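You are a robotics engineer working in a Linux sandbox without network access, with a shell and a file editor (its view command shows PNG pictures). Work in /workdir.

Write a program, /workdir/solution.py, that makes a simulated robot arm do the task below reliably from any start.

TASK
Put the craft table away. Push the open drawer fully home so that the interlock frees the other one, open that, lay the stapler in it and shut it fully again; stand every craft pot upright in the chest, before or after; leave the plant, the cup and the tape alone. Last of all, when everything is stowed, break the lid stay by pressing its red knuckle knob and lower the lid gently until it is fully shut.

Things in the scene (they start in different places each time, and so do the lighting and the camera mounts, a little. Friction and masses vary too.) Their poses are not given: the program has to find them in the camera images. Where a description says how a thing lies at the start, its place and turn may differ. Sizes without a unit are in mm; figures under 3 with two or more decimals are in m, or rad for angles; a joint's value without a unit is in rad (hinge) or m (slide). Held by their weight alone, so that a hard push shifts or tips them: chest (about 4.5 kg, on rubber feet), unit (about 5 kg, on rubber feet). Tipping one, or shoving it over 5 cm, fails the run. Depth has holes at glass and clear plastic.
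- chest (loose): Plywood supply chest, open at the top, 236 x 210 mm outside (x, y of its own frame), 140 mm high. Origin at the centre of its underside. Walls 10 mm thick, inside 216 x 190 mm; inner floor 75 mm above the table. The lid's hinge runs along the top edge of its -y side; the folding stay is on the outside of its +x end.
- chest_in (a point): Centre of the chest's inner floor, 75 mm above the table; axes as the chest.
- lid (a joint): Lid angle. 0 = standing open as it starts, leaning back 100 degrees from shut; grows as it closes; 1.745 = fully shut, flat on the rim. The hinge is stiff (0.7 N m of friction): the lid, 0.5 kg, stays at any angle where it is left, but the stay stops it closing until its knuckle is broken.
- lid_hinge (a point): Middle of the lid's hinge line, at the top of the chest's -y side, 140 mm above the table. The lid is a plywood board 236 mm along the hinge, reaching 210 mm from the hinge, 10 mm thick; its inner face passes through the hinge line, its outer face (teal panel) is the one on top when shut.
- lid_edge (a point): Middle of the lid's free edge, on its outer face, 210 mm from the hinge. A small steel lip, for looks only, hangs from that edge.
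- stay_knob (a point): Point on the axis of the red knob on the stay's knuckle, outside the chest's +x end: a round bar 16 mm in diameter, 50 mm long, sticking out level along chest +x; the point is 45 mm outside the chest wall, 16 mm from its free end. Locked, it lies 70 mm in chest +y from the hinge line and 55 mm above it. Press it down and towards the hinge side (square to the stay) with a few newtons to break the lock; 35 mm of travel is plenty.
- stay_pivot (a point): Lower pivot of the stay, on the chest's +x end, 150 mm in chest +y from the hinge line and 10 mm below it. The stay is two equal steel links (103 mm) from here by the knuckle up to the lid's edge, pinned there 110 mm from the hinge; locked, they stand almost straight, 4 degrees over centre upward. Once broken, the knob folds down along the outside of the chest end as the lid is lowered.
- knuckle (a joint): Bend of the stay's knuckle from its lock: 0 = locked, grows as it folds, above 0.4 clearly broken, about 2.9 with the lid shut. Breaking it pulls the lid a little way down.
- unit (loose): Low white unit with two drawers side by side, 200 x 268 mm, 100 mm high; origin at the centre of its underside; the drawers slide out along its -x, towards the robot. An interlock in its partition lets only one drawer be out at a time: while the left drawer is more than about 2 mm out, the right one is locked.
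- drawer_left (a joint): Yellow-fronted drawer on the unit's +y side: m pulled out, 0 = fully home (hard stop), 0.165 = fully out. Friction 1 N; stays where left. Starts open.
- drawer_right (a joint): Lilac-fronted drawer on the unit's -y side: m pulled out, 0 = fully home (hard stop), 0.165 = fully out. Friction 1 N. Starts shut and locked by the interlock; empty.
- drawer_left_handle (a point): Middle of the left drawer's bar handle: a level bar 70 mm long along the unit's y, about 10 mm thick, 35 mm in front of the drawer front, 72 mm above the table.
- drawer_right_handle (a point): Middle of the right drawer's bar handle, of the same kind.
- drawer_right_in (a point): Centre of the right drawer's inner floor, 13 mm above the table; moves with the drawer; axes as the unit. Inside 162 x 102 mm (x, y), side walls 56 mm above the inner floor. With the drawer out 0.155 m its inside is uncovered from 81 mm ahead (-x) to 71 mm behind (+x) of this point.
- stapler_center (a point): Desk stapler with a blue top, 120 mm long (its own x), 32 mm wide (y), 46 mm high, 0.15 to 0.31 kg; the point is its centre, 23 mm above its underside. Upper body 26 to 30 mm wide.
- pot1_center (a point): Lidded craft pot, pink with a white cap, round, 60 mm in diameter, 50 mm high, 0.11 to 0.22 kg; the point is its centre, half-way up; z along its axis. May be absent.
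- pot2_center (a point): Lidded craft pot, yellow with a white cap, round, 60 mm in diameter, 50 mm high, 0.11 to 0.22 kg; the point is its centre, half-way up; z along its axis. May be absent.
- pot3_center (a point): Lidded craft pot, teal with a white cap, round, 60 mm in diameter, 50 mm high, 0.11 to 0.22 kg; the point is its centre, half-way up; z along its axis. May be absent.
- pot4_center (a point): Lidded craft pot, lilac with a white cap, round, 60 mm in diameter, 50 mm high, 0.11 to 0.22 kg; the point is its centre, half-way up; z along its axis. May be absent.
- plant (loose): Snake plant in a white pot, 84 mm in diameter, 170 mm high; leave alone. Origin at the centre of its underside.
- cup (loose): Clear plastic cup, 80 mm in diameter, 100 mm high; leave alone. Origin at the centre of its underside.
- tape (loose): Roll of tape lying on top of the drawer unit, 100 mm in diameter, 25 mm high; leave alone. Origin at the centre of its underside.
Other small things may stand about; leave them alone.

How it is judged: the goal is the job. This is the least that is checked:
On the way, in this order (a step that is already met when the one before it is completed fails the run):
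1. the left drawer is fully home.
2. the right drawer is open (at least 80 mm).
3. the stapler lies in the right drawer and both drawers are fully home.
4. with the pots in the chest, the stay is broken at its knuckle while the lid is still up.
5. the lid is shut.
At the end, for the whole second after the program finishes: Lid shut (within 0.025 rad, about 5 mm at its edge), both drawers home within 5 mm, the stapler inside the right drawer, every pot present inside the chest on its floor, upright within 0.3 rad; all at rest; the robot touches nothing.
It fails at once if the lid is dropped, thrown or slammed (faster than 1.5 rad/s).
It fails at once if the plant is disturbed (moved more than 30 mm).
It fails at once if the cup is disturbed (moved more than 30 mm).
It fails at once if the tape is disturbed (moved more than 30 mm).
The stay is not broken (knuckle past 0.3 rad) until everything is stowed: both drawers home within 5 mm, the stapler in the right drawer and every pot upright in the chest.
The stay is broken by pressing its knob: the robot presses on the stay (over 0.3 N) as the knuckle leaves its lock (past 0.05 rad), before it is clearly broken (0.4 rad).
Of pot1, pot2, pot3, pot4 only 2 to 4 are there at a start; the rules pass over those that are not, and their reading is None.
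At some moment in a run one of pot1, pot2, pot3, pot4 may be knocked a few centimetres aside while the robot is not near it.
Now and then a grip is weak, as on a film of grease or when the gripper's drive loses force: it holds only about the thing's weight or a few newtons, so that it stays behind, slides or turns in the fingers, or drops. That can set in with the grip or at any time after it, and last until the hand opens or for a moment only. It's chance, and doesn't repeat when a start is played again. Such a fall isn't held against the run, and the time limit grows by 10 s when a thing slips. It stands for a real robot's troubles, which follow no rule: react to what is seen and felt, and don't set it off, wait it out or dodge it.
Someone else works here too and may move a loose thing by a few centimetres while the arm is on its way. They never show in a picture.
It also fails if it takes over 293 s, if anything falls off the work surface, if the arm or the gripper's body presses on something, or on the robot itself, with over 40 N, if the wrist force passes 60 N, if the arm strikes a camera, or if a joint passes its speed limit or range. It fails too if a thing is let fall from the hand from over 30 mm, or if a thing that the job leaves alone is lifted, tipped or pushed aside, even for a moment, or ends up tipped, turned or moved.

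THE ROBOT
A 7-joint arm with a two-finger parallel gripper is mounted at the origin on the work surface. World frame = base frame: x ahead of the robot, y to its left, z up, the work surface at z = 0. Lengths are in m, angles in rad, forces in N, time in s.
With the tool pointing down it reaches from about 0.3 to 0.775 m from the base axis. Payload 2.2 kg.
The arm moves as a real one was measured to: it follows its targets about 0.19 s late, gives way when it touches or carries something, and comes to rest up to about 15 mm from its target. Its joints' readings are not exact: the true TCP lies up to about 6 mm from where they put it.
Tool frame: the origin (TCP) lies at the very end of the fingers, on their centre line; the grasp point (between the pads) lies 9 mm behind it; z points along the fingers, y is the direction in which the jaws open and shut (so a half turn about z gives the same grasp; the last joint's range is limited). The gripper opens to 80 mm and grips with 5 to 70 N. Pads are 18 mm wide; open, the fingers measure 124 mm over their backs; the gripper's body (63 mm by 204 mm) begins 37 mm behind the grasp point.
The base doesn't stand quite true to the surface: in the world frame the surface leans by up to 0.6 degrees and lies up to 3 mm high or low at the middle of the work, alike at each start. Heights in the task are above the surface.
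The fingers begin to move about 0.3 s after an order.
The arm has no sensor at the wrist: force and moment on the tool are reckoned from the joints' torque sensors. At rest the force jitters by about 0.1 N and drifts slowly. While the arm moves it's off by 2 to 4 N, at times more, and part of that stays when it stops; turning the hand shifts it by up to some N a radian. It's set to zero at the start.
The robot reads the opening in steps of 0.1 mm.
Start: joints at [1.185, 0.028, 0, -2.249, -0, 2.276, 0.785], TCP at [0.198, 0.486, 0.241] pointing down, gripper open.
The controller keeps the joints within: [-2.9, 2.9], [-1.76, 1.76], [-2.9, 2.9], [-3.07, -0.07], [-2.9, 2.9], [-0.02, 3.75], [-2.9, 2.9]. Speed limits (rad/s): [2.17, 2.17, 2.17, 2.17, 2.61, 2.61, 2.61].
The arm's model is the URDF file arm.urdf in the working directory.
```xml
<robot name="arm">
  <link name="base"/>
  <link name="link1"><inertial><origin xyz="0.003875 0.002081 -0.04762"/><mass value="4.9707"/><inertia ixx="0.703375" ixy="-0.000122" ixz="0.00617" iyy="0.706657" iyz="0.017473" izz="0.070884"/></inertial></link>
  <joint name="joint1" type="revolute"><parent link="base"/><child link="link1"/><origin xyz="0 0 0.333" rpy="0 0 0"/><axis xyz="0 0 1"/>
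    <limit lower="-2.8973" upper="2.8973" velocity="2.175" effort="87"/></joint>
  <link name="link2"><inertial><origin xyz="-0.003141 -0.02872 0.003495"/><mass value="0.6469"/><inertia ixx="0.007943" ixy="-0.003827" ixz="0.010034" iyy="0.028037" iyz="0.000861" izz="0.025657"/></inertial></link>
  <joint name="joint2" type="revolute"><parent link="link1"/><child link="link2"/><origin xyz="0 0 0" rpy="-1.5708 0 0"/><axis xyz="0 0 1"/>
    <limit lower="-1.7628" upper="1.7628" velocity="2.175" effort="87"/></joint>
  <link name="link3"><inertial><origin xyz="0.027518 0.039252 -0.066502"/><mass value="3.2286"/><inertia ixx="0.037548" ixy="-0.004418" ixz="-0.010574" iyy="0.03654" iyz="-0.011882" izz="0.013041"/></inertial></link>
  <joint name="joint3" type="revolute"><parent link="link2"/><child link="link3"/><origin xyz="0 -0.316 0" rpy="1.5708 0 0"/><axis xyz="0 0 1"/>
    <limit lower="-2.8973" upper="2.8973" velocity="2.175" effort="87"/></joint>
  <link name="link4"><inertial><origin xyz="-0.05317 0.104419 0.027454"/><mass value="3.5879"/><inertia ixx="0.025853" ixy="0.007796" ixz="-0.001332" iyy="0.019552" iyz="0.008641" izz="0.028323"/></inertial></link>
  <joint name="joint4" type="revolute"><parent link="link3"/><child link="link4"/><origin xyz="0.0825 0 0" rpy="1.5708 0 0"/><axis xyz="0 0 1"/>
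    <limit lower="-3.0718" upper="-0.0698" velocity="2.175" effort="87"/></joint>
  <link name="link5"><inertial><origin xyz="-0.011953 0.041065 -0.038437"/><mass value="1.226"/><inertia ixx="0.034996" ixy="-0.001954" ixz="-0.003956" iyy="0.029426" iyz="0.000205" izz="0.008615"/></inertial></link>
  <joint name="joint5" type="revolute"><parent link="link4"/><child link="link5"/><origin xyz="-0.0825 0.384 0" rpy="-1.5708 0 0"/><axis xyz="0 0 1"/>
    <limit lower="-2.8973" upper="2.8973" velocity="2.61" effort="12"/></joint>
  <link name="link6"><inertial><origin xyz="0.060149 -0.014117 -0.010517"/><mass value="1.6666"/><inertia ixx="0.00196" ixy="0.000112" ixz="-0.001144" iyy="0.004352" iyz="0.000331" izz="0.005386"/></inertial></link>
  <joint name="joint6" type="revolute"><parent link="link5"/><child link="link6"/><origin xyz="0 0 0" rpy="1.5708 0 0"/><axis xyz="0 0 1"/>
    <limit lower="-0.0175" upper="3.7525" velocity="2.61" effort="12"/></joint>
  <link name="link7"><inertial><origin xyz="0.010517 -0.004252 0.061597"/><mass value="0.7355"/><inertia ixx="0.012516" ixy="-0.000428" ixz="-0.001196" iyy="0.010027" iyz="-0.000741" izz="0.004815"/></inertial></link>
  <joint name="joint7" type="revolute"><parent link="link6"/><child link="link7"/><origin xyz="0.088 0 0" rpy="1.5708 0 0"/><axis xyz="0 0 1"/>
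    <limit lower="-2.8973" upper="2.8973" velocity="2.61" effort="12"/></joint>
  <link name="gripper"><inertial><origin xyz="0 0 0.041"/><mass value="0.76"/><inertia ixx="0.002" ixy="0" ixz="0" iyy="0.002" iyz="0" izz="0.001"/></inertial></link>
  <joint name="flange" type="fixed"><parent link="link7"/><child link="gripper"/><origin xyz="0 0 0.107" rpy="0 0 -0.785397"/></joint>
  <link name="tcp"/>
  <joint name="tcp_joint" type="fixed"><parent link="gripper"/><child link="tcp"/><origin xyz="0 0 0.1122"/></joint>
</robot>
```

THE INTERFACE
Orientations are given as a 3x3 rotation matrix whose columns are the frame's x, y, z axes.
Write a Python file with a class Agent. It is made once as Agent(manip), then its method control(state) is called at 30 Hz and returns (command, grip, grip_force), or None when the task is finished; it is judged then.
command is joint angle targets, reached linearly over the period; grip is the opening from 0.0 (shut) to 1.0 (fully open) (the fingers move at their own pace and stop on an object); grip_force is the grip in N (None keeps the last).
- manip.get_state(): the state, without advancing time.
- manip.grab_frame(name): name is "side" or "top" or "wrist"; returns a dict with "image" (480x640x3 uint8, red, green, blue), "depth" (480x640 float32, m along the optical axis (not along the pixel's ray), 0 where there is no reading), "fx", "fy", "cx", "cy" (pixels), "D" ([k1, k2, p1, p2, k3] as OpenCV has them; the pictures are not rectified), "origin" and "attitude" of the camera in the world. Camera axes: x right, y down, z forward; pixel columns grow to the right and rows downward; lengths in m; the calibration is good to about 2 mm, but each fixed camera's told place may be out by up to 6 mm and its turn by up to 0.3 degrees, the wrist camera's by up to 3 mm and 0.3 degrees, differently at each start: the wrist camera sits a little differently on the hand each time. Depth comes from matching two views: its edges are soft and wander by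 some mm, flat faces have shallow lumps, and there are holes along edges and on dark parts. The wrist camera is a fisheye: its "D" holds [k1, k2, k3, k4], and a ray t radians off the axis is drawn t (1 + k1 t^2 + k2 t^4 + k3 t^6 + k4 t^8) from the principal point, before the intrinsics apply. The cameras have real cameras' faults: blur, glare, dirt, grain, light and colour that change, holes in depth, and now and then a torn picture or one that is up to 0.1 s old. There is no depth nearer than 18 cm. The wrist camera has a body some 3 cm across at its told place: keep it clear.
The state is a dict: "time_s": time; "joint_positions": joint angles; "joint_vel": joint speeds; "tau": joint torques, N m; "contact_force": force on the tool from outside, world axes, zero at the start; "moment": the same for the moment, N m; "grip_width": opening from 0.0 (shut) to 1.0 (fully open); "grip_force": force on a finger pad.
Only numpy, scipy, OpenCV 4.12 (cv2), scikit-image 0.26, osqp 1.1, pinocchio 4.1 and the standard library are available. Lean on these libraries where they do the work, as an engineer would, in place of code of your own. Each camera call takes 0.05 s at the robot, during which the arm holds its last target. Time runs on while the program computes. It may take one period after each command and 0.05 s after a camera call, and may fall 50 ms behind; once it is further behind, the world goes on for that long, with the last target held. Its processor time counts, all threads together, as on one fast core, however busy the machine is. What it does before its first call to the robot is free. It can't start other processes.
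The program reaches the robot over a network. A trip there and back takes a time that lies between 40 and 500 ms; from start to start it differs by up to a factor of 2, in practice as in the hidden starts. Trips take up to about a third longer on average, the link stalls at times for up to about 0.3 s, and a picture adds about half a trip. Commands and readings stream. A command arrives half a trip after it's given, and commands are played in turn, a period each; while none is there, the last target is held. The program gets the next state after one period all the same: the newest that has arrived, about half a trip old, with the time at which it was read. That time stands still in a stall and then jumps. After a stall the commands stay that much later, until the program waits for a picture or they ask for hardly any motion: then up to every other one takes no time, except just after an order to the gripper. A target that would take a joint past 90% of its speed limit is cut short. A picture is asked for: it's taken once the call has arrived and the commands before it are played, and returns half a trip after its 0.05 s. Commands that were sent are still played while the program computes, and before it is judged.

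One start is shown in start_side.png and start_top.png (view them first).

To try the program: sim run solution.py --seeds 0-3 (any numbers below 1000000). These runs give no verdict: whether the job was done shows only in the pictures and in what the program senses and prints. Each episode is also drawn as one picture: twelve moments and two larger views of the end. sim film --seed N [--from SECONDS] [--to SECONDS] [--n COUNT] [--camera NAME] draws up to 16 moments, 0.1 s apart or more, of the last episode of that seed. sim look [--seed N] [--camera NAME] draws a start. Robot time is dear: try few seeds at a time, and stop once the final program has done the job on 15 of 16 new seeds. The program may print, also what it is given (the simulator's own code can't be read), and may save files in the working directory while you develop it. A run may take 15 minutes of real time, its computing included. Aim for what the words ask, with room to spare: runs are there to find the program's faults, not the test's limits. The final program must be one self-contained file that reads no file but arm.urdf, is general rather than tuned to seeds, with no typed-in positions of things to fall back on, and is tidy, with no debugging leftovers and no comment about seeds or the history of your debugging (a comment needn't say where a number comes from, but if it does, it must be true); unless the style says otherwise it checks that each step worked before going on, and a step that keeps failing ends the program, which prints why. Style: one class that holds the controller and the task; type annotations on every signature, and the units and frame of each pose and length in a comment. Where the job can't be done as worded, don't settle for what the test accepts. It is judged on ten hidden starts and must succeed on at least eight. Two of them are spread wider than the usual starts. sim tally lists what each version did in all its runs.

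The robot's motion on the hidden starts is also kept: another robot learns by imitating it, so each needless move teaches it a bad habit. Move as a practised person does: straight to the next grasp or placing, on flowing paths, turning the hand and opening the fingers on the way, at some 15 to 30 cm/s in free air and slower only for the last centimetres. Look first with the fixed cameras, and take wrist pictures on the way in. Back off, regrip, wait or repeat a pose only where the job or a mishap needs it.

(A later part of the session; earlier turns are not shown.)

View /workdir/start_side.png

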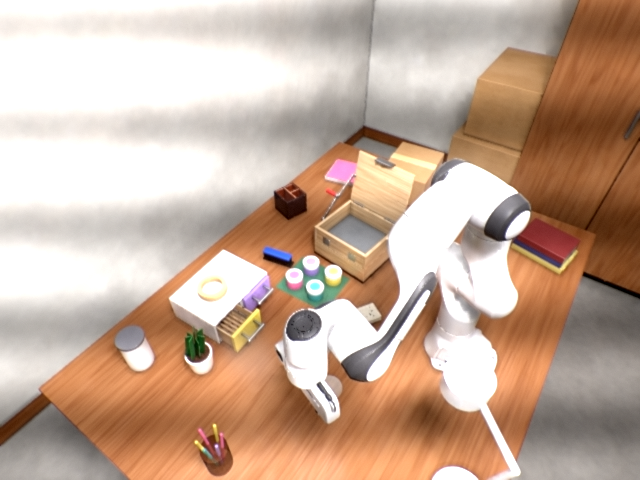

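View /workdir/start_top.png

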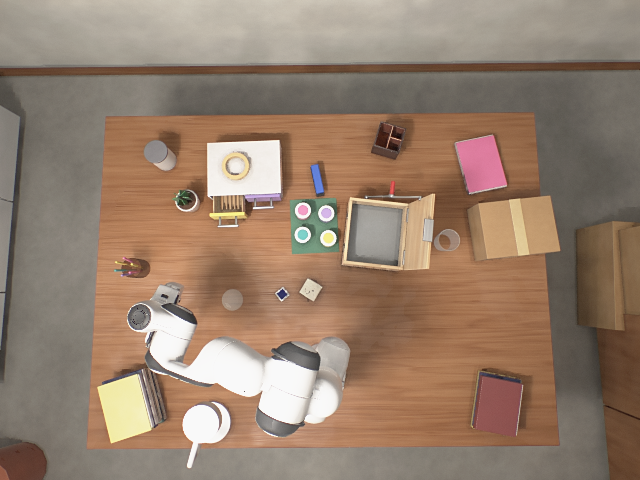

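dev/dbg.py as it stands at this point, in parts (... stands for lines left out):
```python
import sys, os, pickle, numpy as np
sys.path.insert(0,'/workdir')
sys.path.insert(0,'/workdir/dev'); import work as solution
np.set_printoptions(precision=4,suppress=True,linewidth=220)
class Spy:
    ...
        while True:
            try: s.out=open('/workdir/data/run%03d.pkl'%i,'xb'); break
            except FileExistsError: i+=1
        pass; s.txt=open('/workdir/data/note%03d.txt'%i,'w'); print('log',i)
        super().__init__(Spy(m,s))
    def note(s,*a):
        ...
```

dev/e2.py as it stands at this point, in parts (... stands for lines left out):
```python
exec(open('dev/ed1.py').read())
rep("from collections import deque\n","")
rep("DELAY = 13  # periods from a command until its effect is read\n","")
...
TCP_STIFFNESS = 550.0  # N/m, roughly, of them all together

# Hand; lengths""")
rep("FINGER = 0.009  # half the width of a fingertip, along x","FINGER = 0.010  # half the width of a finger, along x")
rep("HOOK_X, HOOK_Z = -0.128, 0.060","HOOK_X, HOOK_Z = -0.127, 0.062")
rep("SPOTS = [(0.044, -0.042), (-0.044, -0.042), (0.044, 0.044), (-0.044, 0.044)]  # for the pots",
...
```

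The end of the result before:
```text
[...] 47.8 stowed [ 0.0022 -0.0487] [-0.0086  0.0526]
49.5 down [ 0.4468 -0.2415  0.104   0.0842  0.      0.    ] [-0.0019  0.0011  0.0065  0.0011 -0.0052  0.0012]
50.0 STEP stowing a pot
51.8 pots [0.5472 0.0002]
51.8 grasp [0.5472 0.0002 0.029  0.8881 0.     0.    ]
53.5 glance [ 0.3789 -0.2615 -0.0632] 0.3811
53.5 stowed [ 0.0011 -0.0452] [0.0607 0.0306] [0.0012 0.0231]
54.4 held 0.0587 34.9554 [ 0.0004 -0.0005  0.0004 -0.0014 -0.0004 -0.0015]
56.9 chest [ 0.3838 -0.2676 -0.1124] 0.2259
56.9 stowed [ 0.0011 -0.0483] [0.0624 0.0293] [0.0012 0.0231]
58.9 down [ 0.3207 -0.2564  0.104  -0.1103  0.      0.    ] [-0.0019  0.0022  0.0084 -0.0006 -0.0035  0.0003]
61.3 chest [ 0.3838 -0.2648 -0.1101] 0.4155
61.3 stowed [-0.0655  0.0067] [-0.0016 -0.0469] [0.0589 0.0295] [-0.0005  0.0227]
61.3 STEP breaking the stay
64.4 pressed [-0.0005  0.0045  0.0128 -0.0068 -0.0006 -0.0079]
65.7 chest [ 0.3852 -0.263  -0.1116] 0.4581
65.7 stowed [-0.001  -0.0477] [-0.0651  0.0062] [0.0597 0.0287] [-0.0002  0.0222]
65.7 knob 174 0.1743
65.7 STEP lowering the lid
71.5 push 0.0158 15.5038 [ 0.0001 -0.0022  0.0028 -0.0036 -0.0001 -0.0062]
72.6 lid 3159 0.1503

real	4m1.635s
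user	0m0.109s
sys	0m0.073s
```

```bash
cd /workdir; cat > dev/v8.py <<'E'
from util import *
import work as W
np.set_printoptions(precision=3,suppress=True)
for r,tt,ch in ((4,32.5,(.4428,-.2576,-.178)),(3,30.7,(.38,-.232,0))):
    T,F=load(r); t=np.array([x[0]['time_s'] for x in T])
    for d in (-1,-.5,-.25,0,.25,.5):
        i=np.searchsorted(t,tt+d); p=W.to_own(ch,T[i][4][:3]); print(r,'%.2f'%t[i],p,np.linalg.norm(p).round(3),T[i][0]['contact_force'])
E
python3 dev/v8.py; python3 dev/pl.py 3 44 58; sim film --seed 2 --from 31.8 --to 33.4 --n 16 --camera wrist
```

View /workdir/pics/m.png

View /workdir/pics/part_3_2.png

```text
4 31.73 [-0.001  0.018  0.236] 0.237 [ 0.623 -0.77  -2.57 ]
4 32.02 [0.001 0.021 0.233] 0.234 [-0.886  1.175 -2.398]
4 32.26 [-0.     0.002  0.225] 0.226 [ 1.005  0.9   -3.427]
4 32.56 [-0.004 -0.036  0.195] 0.198 [-1.21  -1.668 -1.479]
4 32.76 [-0.004 -0.047  0.167] 0.173 [-0.931 -0.727 -2.056]
4 33.02 [-0.002 -0.046  0.132] 0.14 [ 0.385  0.269 -1.743]
3 29.74 [0.222 0.224 0.073] 0.323 [-0.819  0.468 -4.053]
3 30.21 [0.214 0.215 0.191] 0.358 [ 0.809  0.526 -2.425]
3 30.45 [0.188 0.186 0.216] 0.342 [ 0.06   0.327 -3.128]
3 30.72 [0.14  0.137 0.229] 0.301 [-0.693  0.592 -2.465]
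3 30.98 [0.086 0.088 0.243] 0.272 [-0.762 -0.341 -3.337]
3 31.22 [0.039 0.046 0.255] 0.262 [-0.764 -0.314 -2.905]
picture: /workdir/pics/part_3_2.png
```

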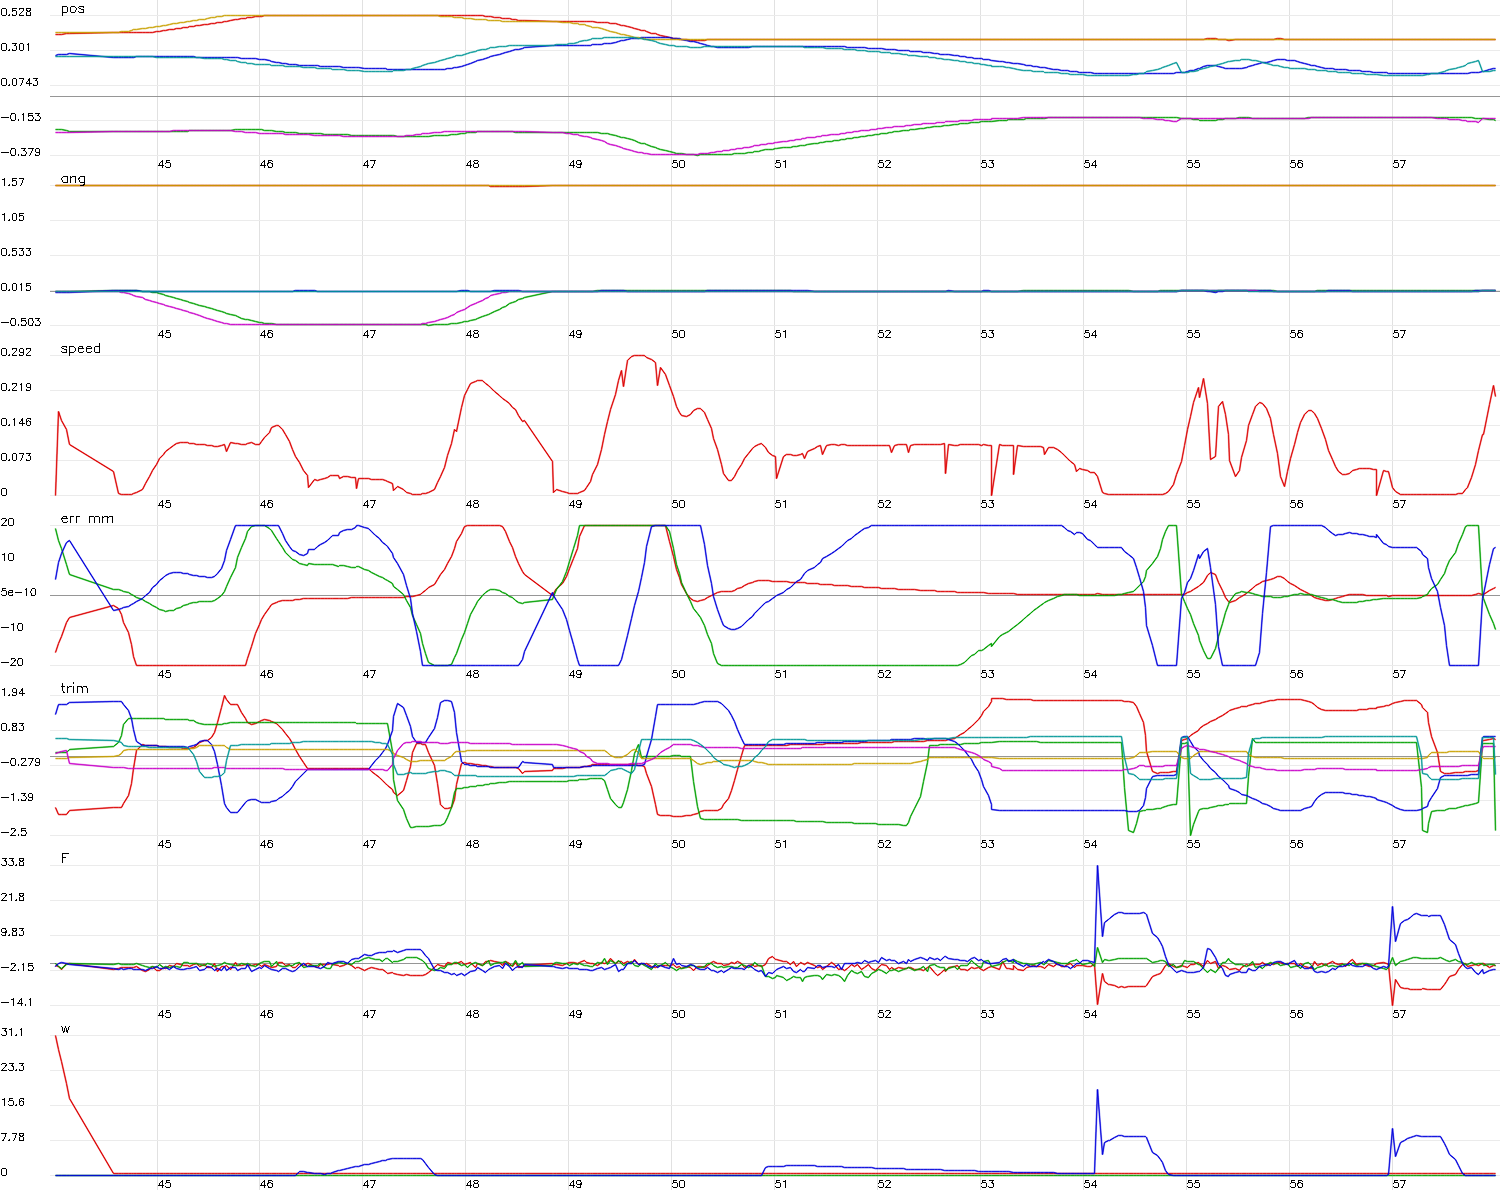

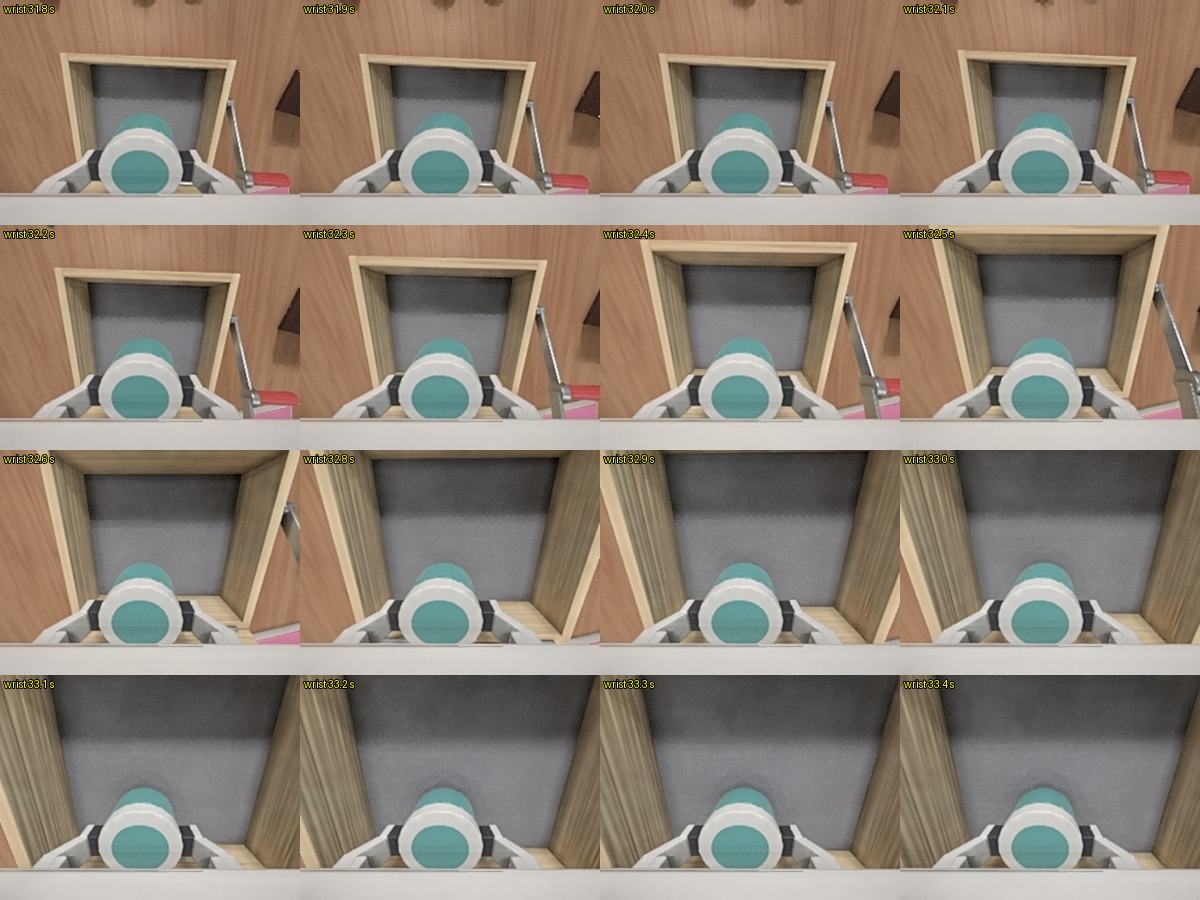

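```bash
cd /workdir; cat > dev/v9.py <<'E'
from t1 import *
import re
for r in range(1,6):
    T,F=load(r); notes=open('data/note%03d.txt'%r).read().splitlines()
    obs={'unit':[],'chest':[]}; top={}
    for l in notes:
        mm=re.match(r'([\d.]+) (unit|chest) \[(.*?)\]',l)
        if mm and float(mm[1])>1.5:
            t=float(mm[1]); f=min([x for x in F if x[0]=='wrist'],key=lambda x:abs(x[1]-t))
            if r==4 and mm[2]=='chest' and t<32: continue
            obs[mm[2]].append((np.array(mm[3].split(),float),f[3]['goal']))
    rows=[];b=[]
    for k,name in enumerate(obs):
        for p,g in obs[name]:
            d=p[:2]-g[:2]; c,s=np.cos(g[3]),np.sin(g[3])
            a=np.zeros((2,7)); a[:,2*k:2*k+2]=np.eye(2); a[:,4]=(-d[1],d[0]); a[:,5:]=[[c,-s],[s,c]]
            rows.append(a); b.append(p[:2])
    rows.append(np.eye(7)[5:]*.05); b.append(np.zeros(2))
    Aa,b=np.vstack(rows),np.concatenate(b); w=np.linalg.lstsq(Aa,b,rcond=None)[0]
    print(r,'yaw err %.4f'%w[4],'cam',w[5:]*1e3,'rms %.2f'%((Aa@w-b).std()*1e3))
E
python3 dev/v9.py
```

```text
init 5.504509449005127
1 yaw err -0.0189 cam [-2.176 -0.333] rms 0.97
2 yaw err -0.0161 cam [ 0.089 -0.209] rms 0.72
3 yaw err -0.0195 cam [14.009 13.91 ] rms 0.72
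4 yaw err -0.0275 cam [-2.066 -1.313] rms 0.64
5 yaw err -0.0255 cam [ 1.523 -0.549] rms 0.68
```

```bash
cd /workdir; cat > dev/e4.py <<'E'
exec(open('dev/ed1.py').read().replace("solution.py","dev/work.py"))
rep("TCP_STIFFNESS = 550.0  # N/m, roughly, of them all together\n","TCP_STIFFNESS = 550.0  # N/m, roughly, of them all together\nJOINT_ZERO = np.array([0, 0, 0, 0, 0, 0, -0.021])  # true less read angles\n")
rep("FIRM, LIGHT = 35.0, 7.0","FIRM, LIGHT = 22.0, 6.0")
rep("PUSH_X, HOOK_X, PULL_X = -0.162, -0.127, -0.132","PUSH_X, HOOK_X, PULL_X = -0.1605, -0.128, -0.1335")
rep("FINGER = 0.010","FINGER = 0.009")
rep("""from which the hand keeps off the lid and the stay.
SPOTS = np.array([(0, -0.048, 1.57), (-0.012, 0.052, 1.57), (0.060, 0.032, 0.2), (-0.064, 0.004, 0)])""","""from which the hand keeps off the lid and the stay.
# The first is the farthest from both, in case the chest is moved as the hand comes down.
SPOTS = np.array([(-0.012, 0.044, 1.57), (0, -0.048, 1.57), (0.060, 0.032, 0.2), (-0.068, 0, 0)])""")
rep("""self.joints = np.array(self.state["joint_positions"])""","""self.joints = self.state["joint_positions"] + JOINT_ZERO""")
rep("""np.array(self.state["joint_positions"]))""","""self.state["joint_positions"] + JOINT_ZERO)""")
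rep("return joints + self.lead(),","return joints + self.lead() - JOINT_ZERO,")
rep("""        points = cv2.transform(rays""","""        if wrist:  # its told pose rests on the joint readings
            turn = Rotation.from_rotvec(JOINT_ZERO[6] * attitude(self.goal)[:, 2]).as_matrix()
            rotation, origin = turn @ rotation, self.goal[:3] + turn @ (origin - self.goal[:3])
        points = cv2.transform(rays""")
rep("(0.012, 0.012), 0.05, 0.003)[0])","(0.012, 0.012), 0.09, 0.003)[0])")
rep("""    limit = np.where(s > s[-1] - slow_end, np.minimum(limit, SLOW ** 2), limit)
""","""    if slow_end:
        limit = np.minimum(limit, (SLOW + 1.4 * np.maximum(s[-1] - slow_end - s, 0)) ** 2)
""")
rep("the last `slow_end` of the way is taken slowly.","with a `slow_end` the speed tapers off, to be\n    slow over that last stretch.")
rep("""            pressed = pressed + 1 if np.linalg.norm(self.state["contact_force"] - force) > limit + drift else 0
            if pressed >= 3:""","""            now = np.array(self.state["contact_force"])
            grown = np.linalg.norm(now - force) > limit + drift and np.linalg.norm(now) > np.linalg.norm(force)
            pressed = pressed + self.fresh if grown else 0
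            if pressed >= 2:""")
rep("Fails if the force on the hand changes by","Fails if the force on the hand grows by")
rep("[backed_off(pose, 0.08), pose], APPROACH, slow_end=0.02, limit=12.0)","[backed_off(pose, 0.08), pose], slow_end=0.012, limit=12.0)")
rep("[above, pose], APPROACH, 0.04, 0.025, limit=18.0)","[above, pose], FAST, 0.04, 0.015, limit=12.0)")
rep("speed, 0.03, 0.028, limit=18.0)","APPROACH, 0.03, 0.015, limit=18.0)")
rep("direction: Array, speed: float) -> Steps","direction: Array) -> Steps")
rep("inward, APPROACH)","inward)",2); rep("outward, APPROACH)","outward)")
rep("if behind + resistance / TCP_STIFFNESS > 0.014:","if behind > 0.006 and behind + resistance / TCP_STIFFNESS > 0.014:")
rep("APPROACH, 0.03, 0.03)\n        yield from self.settle(0.008)","FAST, 0.03, 0.02)\n        yield from self.settle(0.008)")
rep("yield from self.move(way, APPROACH, 0.03, 0.052)","yield from self.move(way, FAST, 0.03, 0.04)")
rep("""        yield from self.push_to_stop(arc, leading(0.0), np.array([0, 0, -1.0]), 0.1)
""","""        yield from self.move(arc + [backed_off(leading(0.0), -0.007)], LID_SPEED, 0.03, 0.015, limit=14.0)
        yield from self.settle()
        self.note('shut', self.measured() - leading(0.0), self.state['contact_force'])
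""")
rep("FAST, APPROACH, SLOW = 0.27, 0.16, 0.05  # m/s","FAST, PUSH_SPEED, LID_SPEED, SLOW = 0.27, 0.16, 0.11, 0.05  # m/s")
rep("APPROACH","PUSH_SPEED",0)
# stapler as an obstacle
rep("        self.lid = LID_OPEN","        self.stapler_waits = True  # whether it lies untouched, a thing to keep clear of\n        self.lid = LID_OPEN")
rep("self.unexplained(top, True)","self.unexplained(top)");rep("self.unexplained(view, stapler)","self.unexplained(view)")
rep("view: View, stapler: bool)","view: View)",2);rep("def search(self, stapler: bool)","def search(self)")
rep("; `stapler` if that is still on the table.",".");rep("self.look(camera), stapler)","self.look(camera))")
rep("pots: list[Array], stapler: bool)","pots: list[Array])");rep("        if stapler:\n","        if self.stapler_waits:\n",2)
rep("and perhaps stapler","and waiting stapler");rep("and perhaps the stapler","and the waiting stapler")
s=re.sub(r"(obstacles\([\w.\[\]]+|strays\(view), (True|False)\)",r"\1)",s); s=re.sub(r"search\((True|False)\)","search()",s)
rep("self.right_out, self.stapler = 0.0, self.unit","self.right_out = 0.0")
rep("""        if not self.held:
            if self.lost is None:
                view""","""        self.stapler_waits = False
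        if self.held and self.blocked is not None:  # it sits badly in the hand: back onto the table
            back = self.stapler_grasp()
            yield from self.move([self.lifted(at_height(back, 0.2)), at_height(back, 0.2)])
            yield from self.set_down(backed_off(back, 0.1), back)
        if not self.held:
            if self.lost is None:
                view""")
rep("        self.lost: Optional","        self.blocked: Optional[Array] = None  # pose at which it could not be set down\n        self.lost: Optional")
rep("""        yield from self.move([above, pose], FAST""","""        self.blocked = pose
        yield from self.move([above, pose], FAST""")
rep("        self.held = self.width()\n","        self.held, self.blocked = self.width(), None\n")
rep("""            self.held, self.lost = 0.0, self.measured()[:2]""","""            self.held, self.lost, self.dropped = 0.0, self.measured()[:2], True""")
rep("        self.blocked: Optional","        self.dropped = False  # whether anything has slipped from the fingers\n        self.blocked: Optional")
# left to right handle
rep("""            self.left_out = float(np.clip(short, 0, self.left_out))
        self.left_out, self.handle_error = 0.0, float(np.clip(-short, -0.005, 0.005))
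        self.goal = stop - np.r_[(short + 0.004) * inward, 0, 0, 0]
""","""            self.left_out = float(np.clip(short, 0, self.left_out))
            self.goal = self.measured() - np.r_[0.004 * inward, 0, 0, 0]
        self.left_out, self.unit_felt = 0.0, abs(short) < 0.005
        self.handle_error = -short if self.unit_felt else 0.0
""")
rep("        self.handle_error = 0.0  #","        self.unit_felt = False  # whether the hand is at the unit and has felt it where it was seen\n        self.handle_error = 0.0  #")
rep("""        way = [at_height(self.goal, 0.125)]
        if np.linalg.norm(to_own(self.unit, self.goal[:3]) - (PUSH_X, LEFT, HANDLE_Z)) > 0.04:
""","""        way = [at_height(self.goal, 0.125)] if self.unit_felt else []
        self.unit_felt = False
        if not way:
""")
rep("            way = []\n","")
rep("""            self.handle_error += 0.003 if height < 0.085 else -0.003  # on the bar, or on the front
""","""            if not way:
                self.handle_error += 0.003 if height < 0.085 else -0.003  # on the bar, or on the front
""")
rep("""        way = [self.lifted(pose), *via,""","""        self.unit_felt = False
        way = [self.lifted(pose), *via,""")
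# pots
rep("""        for _ in range(2 * TRIES):
            if self.lost is not None:""","""        just_seen = self.lost is not None
        for _ in range(2 * TRIES):
            if self.lost is not None:""")
rep("key=lambda pot: np.linalg.norm(pot - self.goal[:2])))\n","key=lambda pot: np.linalg.norm(pot - self.goal[:2])), just_seen)\n")
rep("def pick_pot(self, pot: Array)","def pick_pot(self, pot: Array, just_seen: bool)")
rep("if abs(self.goal[2] - 0.23) > 0.01 or np","if not just_seen or np")
rep("self.grasp(grasp, 0.05, 0.068,","self.grasp(grasp, 0.0565, 0.063,")
i=s.index("        try:\n            as_expected"); j=s.index("            self.stowed.append(np.array")
s=s[:i]+'''        if self.blocked is not None and np.linalg.norm((down - self.blocked)[:2]) < 0.008:
            self.lost = down[:2]  # it is put down outside, which lets the top camera see into the chest
            raise RuntimeError("what is in the way cannot be seen")
        if (yield from self.set_down(at_height(down, 0.195), down)):
'''+s[j:]
rep("""        if len(self.pots) + len(self.stowed) < self.pot_count:
            self.search()
        else:
            self.lost = None
""","""        if len(self.pots) + len(self.stowed) < self.pot_count:
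            if self.search():
                return
            if self.dropped:
                raise RuntimeError("a pot is nowhere to be seen")
            self.pot_count -= 1  # the fixed cameras took something else for a pot
        self.lost = None
""")
rep("def search(self) -> None","def search(self) -> bool");rep("with the fixed cameras.\"\"\"\n        for camera","with the fixed cameras; True if they show where it may be.\"\"\"\n        for camera")
rep("""                    return
        raise RuntimeError("it is nowhere to be seen")""","""                    return True
        return False""")
rep("""                self.search()
                raise RuntimeError("it lies somewhere else")""","""                raise RuntimeError("it lies somewhere else" if self.search() else "it is nowhere to be seen")""")
rep("""        self.pots = find_pots([self.look("top")], 0.0, WORK, WORK_HALF, [], 0.004)
        if self.pots:
            raise RuntimeError("a pot is still on the table")
""","""        if len(self.stowed) < len(SPOTS) and not self.table_checked:
            self.table_checked = True
            self.pots = find_pots([self.look("top")], 0.0, WORK, WORK_HALF, [], 0.004)
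            if self.pots:
                raise RuntimeError("a pot is still on the table")
""")
rep("        self.pot_count = 0\n","        self.pot_count = 0\n        self.table_checked = False  # whether it has been searched once more for overlooked pots\n")
open('dev/work.py','w').write(s)
E
python3 dev/e4.py
cat > dev/drop.py <<'E'
import sys; sys.path.insert(0,'/workdir/dev')
import dbg, numpy as np, os
W=dbg.solution
class Agent(dbg.Agent):
    """Stages a fall: opens the fingers briefly during a carry."""
    def task(s):
        yield from s.attempt("find", s.survey)
        s.stapler_waits=True
        s.mode=int(s.out.name[-7:-4])%4; s.n=0; s.done=False; print('mode',s.mode)
        yield from s.attempt("filling the chest", s.fill_chest)
        print('done')
    def control(s,st):
        r=super().control(st)
        if r is None or not hasattr(s,'mode'): return r
        p=W.to_own(s.chest,s.goal[:3])
        if s.held and not s.done and len(s.stowed)>=1:
            d=W.box_distance(p,*W.CHEST_OUTSIDE)
            if d<[0.05,0.035,0.02,-0.03][s.mode]: s.done=True; s.n=6; s.note('STAGE',p)
        if s.n>0:
            s.n-=1; return r[0],0.9,r[2]
        return r
E
time dev/r.sh 6-9
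```

```text
seed 6: ran (56.15 s, 0.69 s of it while the program computed)
  peaks (forces smoothed over 0.04 s; joint_speed as a share of its limit): {'wrist_N': 10.9, 'joint_speed': 0.63}; upsets: ['pot1 knocked at 18.4 s']
  printed:
    log 9
    The table is put away.
seed 7: ran (69.08 s, 0.64 s of it while the program computed)
  peaks (forces smoothed over 0.04 s; joint_speed as a share of its limit): {'wrist_N': 12.67, 'joint_speed': 0.63}; upsets: ['pot2 knocked at 29.4 s']
  printed:
    log 6
    The table is put away.
seed 8: ran (59.5 s, 0.62 s of it while the program computed)
  peaks (forces smoothed over 0.04 s; joint_speed as a share of its limit): {'wrist_N': 12.83, 'joint_speed': 0.67}; upsets: ['pot3 knocked at 17.1 s', 'chest was moved 16 mm at 33.7 s']
  printed:
    log 7
    The table is put away.
seed 9: ran (84.08 s, 0.57 s of it while the program computed)
  peaks (forces smoothed over 0.04 s; joint_speed as a share of its limit): {'wrist_N': 13.57, 'joint_speed': 0.65}; upsets: ['chest was moved 22 mm at 32.5 s', 'pot4 knocked at 39.9 s']
  printed:
    log 8
    39.2 s, stowing a pot: it slipped from the fingers
    The table is put away.
seed 6 drawn, picture: /workdir/pics/film_23_6.png
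seed 7 drawn, picture: /workdir/pics/film_23_7.png
seed 8 drawn, picture: /workdir/pics/film_23_8.png
seed 9 drawn, picture: /workdir/pics/film_23_9.png
4 run
== note 6
0.0 STEP finding the things
0.0 unit [0.6037 0.3805 0.0733] 0.7820
0.0 chest [ 0.4074 -0.314  -0.0724] 0.4586
0.0 stapler [ 0.6108  0.0563 -0.3955] 0.8705
0.0 survey [0.6039 0.3805 0.0863] [ 0.4073 -0.314  -0.0805] [ 0.6093  0.0568 -0.3929] 0.0548 [0.4028 0.1211] [0.4813 0.1236] [0.4857 0.032 ]
0.8 STEP shutting the left drawer
2.4 handle [0.4059 0.4245 0.0916] 0.7870
2.4 unit [0.6137 0.3812 0.1049] 0.5423
2.4 pots [0.4028 0.1211] [0.4813 0.1236] [0.4857 0.032 ]
5.3 push 0.0148 9.0262 [-0.0013 -0.0042  0.0004 -0.0032 -0.0228 -0.0122]
5.3 STEP opening the right drawer
7.6 hook [-0.0012 -0.0018  0.0074 -0.0004 -0.0023 -0.0011]
9.8 push 0.0129 6.5465 [-0.0003  0.002  -0.0015 -0.0066  0.0096  0.0086]
9.8 STEP stowing the stapler
12.0 pots [0.4028 0.1211] [0.4813 0.1236] [0.4857 0.032 ]
12.0 stapler [ 0.6163  0.0508 -0.3819] 0.8510
12.0 grasp [ 0.6163  0.0508  0.023  -0.3819  0.      0.    ]
15.0 held 0.0296 21.9955 [-0.0004 -0.0003  0.0003 -0.0011 -0.0018 -0.0002]
17.4 unit [0.6149 0.3792 0.104 ] 0.3018
19.6 down [0.4377 0.2949 0.036  0.104  0.     0.    ] [-0.0022 -0.0028  0.006  -0.0047 -0.0068 -0.0042]
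20.1 STEP shutting the right drawer
24.1 push 0.0142 9.1262 [-0.0009 -0.003   0.001  -0.0013 -0.0169 -0.0104]
24.1 STEP filling the chest
24.1 STEP stowing a pot
25.7 pots [0.483  0.1243] [0.4065 0.1255] [0.4921 0.0308]
25.7 grasp [0.483  0.1243 0.029  0.6902 0.     0.    ]
28.4 held 0.0591 21.9878 [ 0.0006 -0.0003 -0.     -0.0005  0.0003 -0.0002]
31.2 chest [ 0.406  -0.3201 -0.1107] 0.3825
31.2 stowed 
33.1 down [ 0.3989 -0.2751  0.104   1.46    0.      0.    ] [-0.0014  0.0016  0.0082 -0.0004  0.0023  0.0057]
33.6 STEP stowing a pot
35.6 pots [0.4405 0.0026] [0.4062 0.1229]
35.6 grasp [0.4405 0.0026 0.029  1.46   0.     0.    ]
37.6 glance [ 0.4067 -0.3168 -0.096 ] 0.4831
37.6 stowed [-0.0118  0.045 ]
38.3 held 0.0591 21.9865 [ 0.0008 -0.0002 -0.0003 -0.0037  0.001  -0.0005]
40.8 chest [ 0.406  -0.3205 -0.1099] 0.3973
40.8 stowed [-0.0146  0.0432]
42.9 down [ 0.4007 -0.3683  0.104   1.4609  0.      0.    ] [-0.001   0.0022  0.0078 -0.0006  0.0045  0.0026]
43.6 STEP stowing a pot
46.4 pots [0.4067 0.1261]
46.4 grasp [0.4067 0.1261 0.029  0.0884 0.     0.    ]
48.4 glance [ 0.4074 -0.3162 -0.0993] 0.4493
48.4 stowed [-0.0142  0.0434] [-0.0035 -0.0466]
49.1 held 0.0591 21.9956 [ 0.0004 -0.0008 -0.0006 -0.0014 -0.0019 -0.0008]
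52.0 chest [ 0.4064 -0.3197 -0.0915] 0.2806
52.0 stowed [ 0.0004 -0.0475] [-0.0142  0.0434]
53.9 down [ 0.469  -0.2933  0.104   0.1067  0.      0.    ] [-0.0009  0.001   0.0081  0.0002 -0.0019  0.0016]
56.1 chest [ 0.4065 -0.3198 -0.1069] 0.4654
56.1 stowed [0.0558 0.0321] [-0.0015 -0.048 ] [-0.0144  0.0412]
56.1 STEP breaking the stay
59.4 pressed [-0.001   0.0033  0.0131 -0.0069 -0.001  -0.0059]
60.7 chest [ 0.4073 -0.321  -0.1057] 0.4815
60.7 stowed [0.0565 0.0324] [-0.0019 -0.0475] [-0.0138  0.0419]
60.7 knob 178 0.1761
60.7 STEP lowering the lid
66.4 shut [ 0.0016 -0.0003  0.0019 -0.0016  0.0014 -0.0057] [-3.6068  1.7429  9.6493]
67.5 lid 3169 0.1508
== note 7
0.0 STEP finding the things
0.0 unit [ 0.6258  0.218  -0.005 ] 0.8364
0.0 chest [ 0.406  -0.3235  0.1103] 0.3706
0.0 stapler [ 0.6327 -0.1466 -0.3801] 0.9061
0.0 survey [ 0.6259  0.2184 -0.0171] [ 0.4053 -0.3229  0.1116] [ 0.6337 -0.1464 -0.3807] 0.0694 [ 0.4373 -0.004 ] [ 0.5203 -0.1296]
0.9 STEP shutting the left drawer
2.8 handle [ 0.4171  0.2893 -0.0245] 0.7800
2.8 unit [ 0.6334  0.2214 -0.0242] 0.5294
2.8 pots [ 0.4373 -0.004 ] [ 0.5203 -0.1296]
5.9 push 0.0145 7.7129 [-0.0016 -0.0022  0.0006  0.0008 -0.0183 -0.01  ]
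5.9 STEP opening the right drawer
8.2 hook [-0.0015 -0.0011  0.0075  0.0002 -0.0014 -0.0012]
10.4 push 0.0147 9.3094 [ 0.0017  0.0002 -0.0014 -0.0063  0.0109  0.0069]
10.4 STEP stowing the stapler
12.8 pots [ 0.4373 -0.004 ] [ 0.5203 -0.1296]
12.8 stapler [ 0.6425 -0.15   -0.3682] 0.8626
12.8 grasp [ 0.6425 -0.15    0.023  -0.3682  0.      0.    ]
15.9 held 0.0296 21.9943 [-0.0005  0.0002  0.0008 -0.0007 -0.001   0.0004]
18.5 unit [ 0.6344  0.2177 -0.0261] 0.2952
20.7 down [ 0.4477  0.157   0.036  -0.0261  0.      0.    ] [-0.0025 -0.0019  0.0061 -0.002  -0.0071 -0.0017]
21.4 STEP shutting the right drawer
25.5 push 0.0125 6.7442 [ 0.0005 -0.0002  0.0008  0.0009 -0.0117 -0.0057]
25.5 STEP filling the chest
25.5 STEP stowing a pot
27.5 pots [ 0.4453 -0.0037] [ 0.5309 -0.0563] [ 0.5203 -0.1296]
27.5 grasp [ 0.4453 -0.0037  0.029   1.6823  0.      0.    ]
30.3 held 0.0591 21.9959 [ 0.0006  0.0001 -0.0002 -0.0019  0.0003 -0.0001]
32.7 chest [ 0.4081 -0.3286  0.0961] 0.3753
32.7 stowed 
34.6 down [ 0.392  -0.2859  0.104   1.6669  0.      0.    ] [-0.0012  0.0016  0.0085 -0.0004  0.0033  0.0045]
35.1 STEP stowing a pot
36.6 pots [ 0.5314 -0.0602]
36.6 grasp [ 0.5314 -0.0602  0.029   1.6669  0.      0.    ]
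38.6 glance [ 0.4152 -0.3108  0.1082] 0.4191
38.6 stowed [-0.0236  0.0341]
39.4 held 0.0589 21.9960 [ 0.0004 -0.0003  0.0001 -0.0014 -0.0003 -0.0006]
41.7 chest [ 0.4175 -0.3172  0.0933] 0.3574
41.7 stowed [-0.0248  0.0344]
43.9 down [ 0.422 -0.365  0.104  1.664  0.     0.   ] [-0.001   0.0022  0.0082 -0.002   0.0061  0.0028]
45.9 chest [ 0.4176 -0.3148  0.0908] 0.5123
45.9 stowed [-0.0015 -0.0461] [-0.0239  0.0314]
45.9 STEP breaking the stay
49.4 pressed [-0.0017  0.0032  0.0129 -0.0064 -0.0027 -0.0046]
50.7 chest [ 0.4191 -0.3155  0.0914] 0.5087
50.7 stowed [-0.0011 -0.0455] [-0.0239  0.0323]
50.7 knob 181 0.1752
50.7 STEP lowering the lid
56.6 shut [ 0.0014 -0.0003  0.0013 -0.0006 -0.0008 -0.0039] [-1.4735  1.9387  8.597 ]
57.7 lid 3113 0.1504
== note 8
0.0 STEP finding the things
0.0 unit [0.6404 0.371  0.1517] 0.7375
0.0 chest [ 0.392  -0.2835  0.0972] 0.4381
0.0 stapler [ 0.677   0.012  -0.7059] 0.8522
0.0 survey [0.6381 0.3711 0.13  ] [ 0.3908 -0.2818  0.1044] [ 0.6757  0.0116 -0.701 ] 0.0730 [ 0.4355 -0.0002] [ 0.5418 -0.0041] [0.4477 0.09  ] [0.5625 0.0887]
0.6 STEP shutting the left drawer
2.2 handle [0.4182 0.401  0.1225] 0.7947
2.2 unit [0.6412 0.3662 0.1305] 0.5222
2.2 pots [ 0.4355 -0.0002] [ 0.5418 -0.0041] [0.4477 0.09  ] [0.5625 0.0887]
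5.2 push 0.0144 9.3898 [-0.0008 -0.0042  0.0004 -0.0047 -0.0231 -0.0105]
5.2 STEP opening the right drawer
7.5 hook [-0.0013 -0.0016  0.0057 -0.0006 -0.0024 -0.0005]
9.7 push 0.0130 7.9219 [-0.0002  0.0021 -0.0007 -0.0054  0.0126  0.0088]
9.7 STEP stowing the stapler
12.1 pots [ 0.4355 -0.0002] [ 0.5418 -0.0041] [0.4477 0.09  ] [0.5625 0.0887]
12.1 stapler [ 0.6768 -0.     -0.6758] 0.8507
12.1 grasp [ 0.6768 -0.      0.023  -0.6758  0.      0.    ]
15.1 held 0.0296 22.0006 [-0.0008 -0.      0.0007 -0.0006 -0.0019 -0.0009]
17.6 unit [0.6431 0.3607 0.1133] 0.2810
19.8 down [0.4667 0.2747 0.036  0.1133 0.     0.    ] [-0.0019 -0.0028  0.0074  0.0006 -0.0052 -0.0043]
20.3 STEP shutting the right drawer
24.3 push 0.0134 5.8171 [-0.0003 -0.0012  0.0007  0.0008 -0.015  -0.0076]
24.3 STEP filling the chest
24.3 STEP stowing a pot
26.2 pots [0.5618 0.0798] [0.449  0.0835] [ 0.4325 -0.0016] [ 0.5418 -0.0041]
26.2 grasp [0.449  0.0835 0.029  1.6751 0.     0.    ]
28.9 held 0.0591 22.0007 [ 0.0007  0.     -0.0002 -0.0019 -0.     -0.0005]
31.5 chest [ 0.3894 -0.2899  0.0908] 0.3647
31.5 stowed 
33.4 down [ 0.3735 -0.2472  0.104   1.6616  0.      0.    ] [-0.0014  0.0016  0.0081 -0.0012  0.003   0.005 ]
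33.9 STEP stowing a pot
35.6 pots [0.5616 0.0775] [ 0.5413 -0.0126] [ 0.4364 -0.0054]
35.6 grasp [ 0.4364 -0.0054  0.029   1.5616  0.      0.    ]
37.6 glance [ 0.3734 -0.2939  0.1031] 0.4666
37.6 stowed [0.0084 0.0514]
38.5 held 0.0589 21.9990 [ 0.0007 -0.0004 -0.0003 -0.0013  0.0006 -0.0004]
39.2 STEP stowing a pot
39.9 pots [0.5629 0.0772] [ 0.5427 -0.0133] [0.388  0.0392]
39.9 stowed [0.0084 0.0514]
41.1 pots [0.5606 0.0784] [0.3849 0.042 ] [ 0.5412 -0.0106]
41.1 grasp [0.3849 0.042  0.029  1.6616 0.     0.    ]
43.1 glance [ 0.3731 -0.2949  0.0955] 0.4428
43.1 stowed [0.0072 0.0511]
43.9 held 0.0590 21.9882 [ 0.0009 -0.0004 -0.0006 -0.0023  0.001   0.    ]
46.3 chest [ 0.3706 -0.3009  0.088 ] 0.3489
46.3 stowed [0.0075 0.0536]
48.3 down [ 0.3749 -0.3487  0.104   1.6587  0.      0.    ] [-0.0011  0.0021  0.0079 -0.0017  0.0053  0.0044]
48.8 STEP stowing a pot
51.2 pots [ 0.544  -0.0135] [0.564  0.0763]
51.2 grasp [ 0.544  -0.0135  0.029   0.4901  0.      0.    ]
53.1 glance [ 0.3727 -0.2942  0.0985] 0.4502
53.1 stowed [ 0.0044 -0.0446] [0.0124 0.0511]
53.9 held 0.0593 21.9997 [ 0.0004 -0.0005  0.0003 -0.0013 -0.0002 -0.0016]
56.4 chest [ 0.3699 -0.3024  0.0858] 0.2623
56.4 stowed [ 0.0034 -0.0467] [0.0124 0.0511]
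58.7 down [ 0.3018 -0.3043  0.104   0.0879  0.      0.    ] [-0.0007  0.0015  0.0073 -0.0006 -0.0028  0.001 ]
59.4 STEP stowing a pot
61.9 pots [0.5643 0.0774]
61.9 grasp [0.5643 0.0774 0.029  0.0879 0.     0.    ]
63.9 glance [ 0.3727 -0.2947  0.1002] 0.4407
63.9 stowed [0.0097 0.0502] [-0.0671  0.0061] [ 0.0051 -0.0425]
64.6 held 0.0589 21.9999 [ 0.0001 -0.0007  0.0001 -0.0014 -0.0006 -0.002 ]
67.3 chest [ 0.3694 -0.302   0.085 ] 0.2875
67.3 stowed [ 0.0035 -0.046 ] [0.0097 0.0502] [-0.0671  0.0061]
69.3 down [ 0.438  -0.26    0.104   0.0872  0.      0.    ] [-0.0011  0.0009  0.0075  0.0008 -0.0035  0.0004]
71.6 chest [ 0.3701 -0.3003  0.0913] 0.4541
71.6 stowed [-0.0666  0.0035] [ 0.001  -0.0463] [0.0076 0.051 ] [0.0686 0.0334]
71.6 STEP breaking the stay
74.6 pressed [-0.0016  0.003   0.0128 -0.0074 -0.0031 -0.0065]
75.9 chest [ 0.3718 -0.301   0.0906] 0.4580
75.9 stowed [ 0.001  -0.0455] [-0.0667  0.0046] [0.0065 0.0525] [0.0691 0.0343]
75.9 knob 178 0.1755
75.9 STEP lowering the lid
81.5 shut [ 0.0015  0.     -0.     -0.0019  0.0007 -0.005 ] [-2.8844  3.1773  7.7992]
82.5 lid 3201 0.1502
== note 9
0.0 STEP finding the things
0.0 unit [ 0.661   0.3716 -0.0348] 0.7788
0.0 chest [ 0.4968 -0.1676 -0.0161] 0.4994
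0.0 stapler [0.6964 0.1163 0.3096] 0.7452
0.0 survey [ 0.66    0.3716 -0.0274] [ 0.4967 -0.168  -0.0311] [0.6973 0.1155 0.3093] 0.0549 [0.5691 0.1397] [0.4803 0.0249]
0.8 STEP shutting the left drawer
2.6 handle [ 0.4713  0.4389 -0.0264] 0.8010
2.6 unit [ 0.6701  0.3696 -0.0253] 0.5400
2.6 pots [0.5691 0.1397] [0.4803 0.0249]
5.5 push 0.0155 9.8256 [-0.0026 -0.0041  0.0001 -0.0035 -0.0273 -0.015 ]
5.5 STEP opening the right drawer
7.7 hook [-0.0015 -0.0018  0.0059  0.0003 -0.0034 -0.0007]
9.9 push 0.0138 6.6310 [ 0.0008  0.002  -0.0018 -0.006   0.0106  0.0104]
9.9 STEP stowing the stapler
12.2 pots [0.58   0.1348] [0.4803 0.0249]
12.2 stapler [0.7093 0.1121 0.3351] 0.8453
12.2 grasp [0.7093 0.1121 0.023  0.3351 0.     0.    ]
15.0 held 0.0296 21.9781 [-0.0004 -0.      0.0011 -0.0012  0.0005  0.0008]
17.4 unit [ 0.6709  0.3674 -0.0253] 0.3150
19.7 down [ 0.4843  0.3066  0.036  -0.0253  0.      0.    ] [-0.0021 -0.0028  0.0073 -0.0025 -0.0054 -0.0053]
20.1 STEP shutting the right drawer
24.1 push 0.0132 5.3342 [-0.0003 -0.0026  0.0007 -0.0009 -0.0118 -0.0086]
24.1 STEP filling the chest
24.1 STEP stowing a pot
26.0 pots [0.5764 0.136 ] [0.503  0.0877]
26.0 grasp [0.5764 0.136  0.029  1.2396 0.     0.    ]
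28.7 held 0.0588 21.9993 [ 0.0004 -0.0002  0.0005 -0.0002  0.0002 -0.0015]
31.0 chest [ 0.5019 -0.1704 -0.0513] 0.3891
31.0 stowed 
32.9 down [ 0.4922 -0.1259  0.104   1.5194  0.      0.    ] [-0.0016  0.0006  0.0072  0.0007  0.0005  0.0048]
33.3 STEP stowing a pot
34.9 pots [0.5016 0.0869]
34.9 grasp [0.5016 0.0869 0.029  1.5194 0.     0.    ]
36.7 glance [ 0.4976 -0.1714 -0.0385] 0.4708
36.7 stowed [-0.0127  0.0469]
37.5 held 0.0591 22.0001 [ 0.0004 -0.0005  0.0003 -0.0019  0.0003 -0.0005]
39.7 chest [ 0.502  -0.1707 -0.0575] 0.3927
39.7 stowed [-0.0129  0.0443]
41.6 down [ 0.4993 -0.2186  0.104   1.5133  0.      0.    ] [-0.0014  0.0012  0.0082 -0.0004  0.0029  0.0036]
43.4 chest [ 0.5023 -0.1702 -0.0554] 0.5141
43.4 stowed [-0.0003 -0.0471] [-0.0123  0.0427]
43.4 STEP breaking the stay
46.4 pressed [-0.002   0.0031  0.0133 -0.0067  0.0013 -0.0039]
47.7 chest [ 0.5035 -0.171  -0.0551] 0.4990
47.7 stowed [-0.0001 -0.0463] [-0.012  0.043]
47.7 knob 176 0.1773
47.7 STEP lowering the lid
53.3 shut [ 0.0013  0.0002  0.0002 -0.0011  0.0024 -0.005 ] [-3.5186  0.8148  8.7093]
54.5 lid 3124 0.1506

real	4m27.641s
user	0m0.076s
sys	0m0.026s
```

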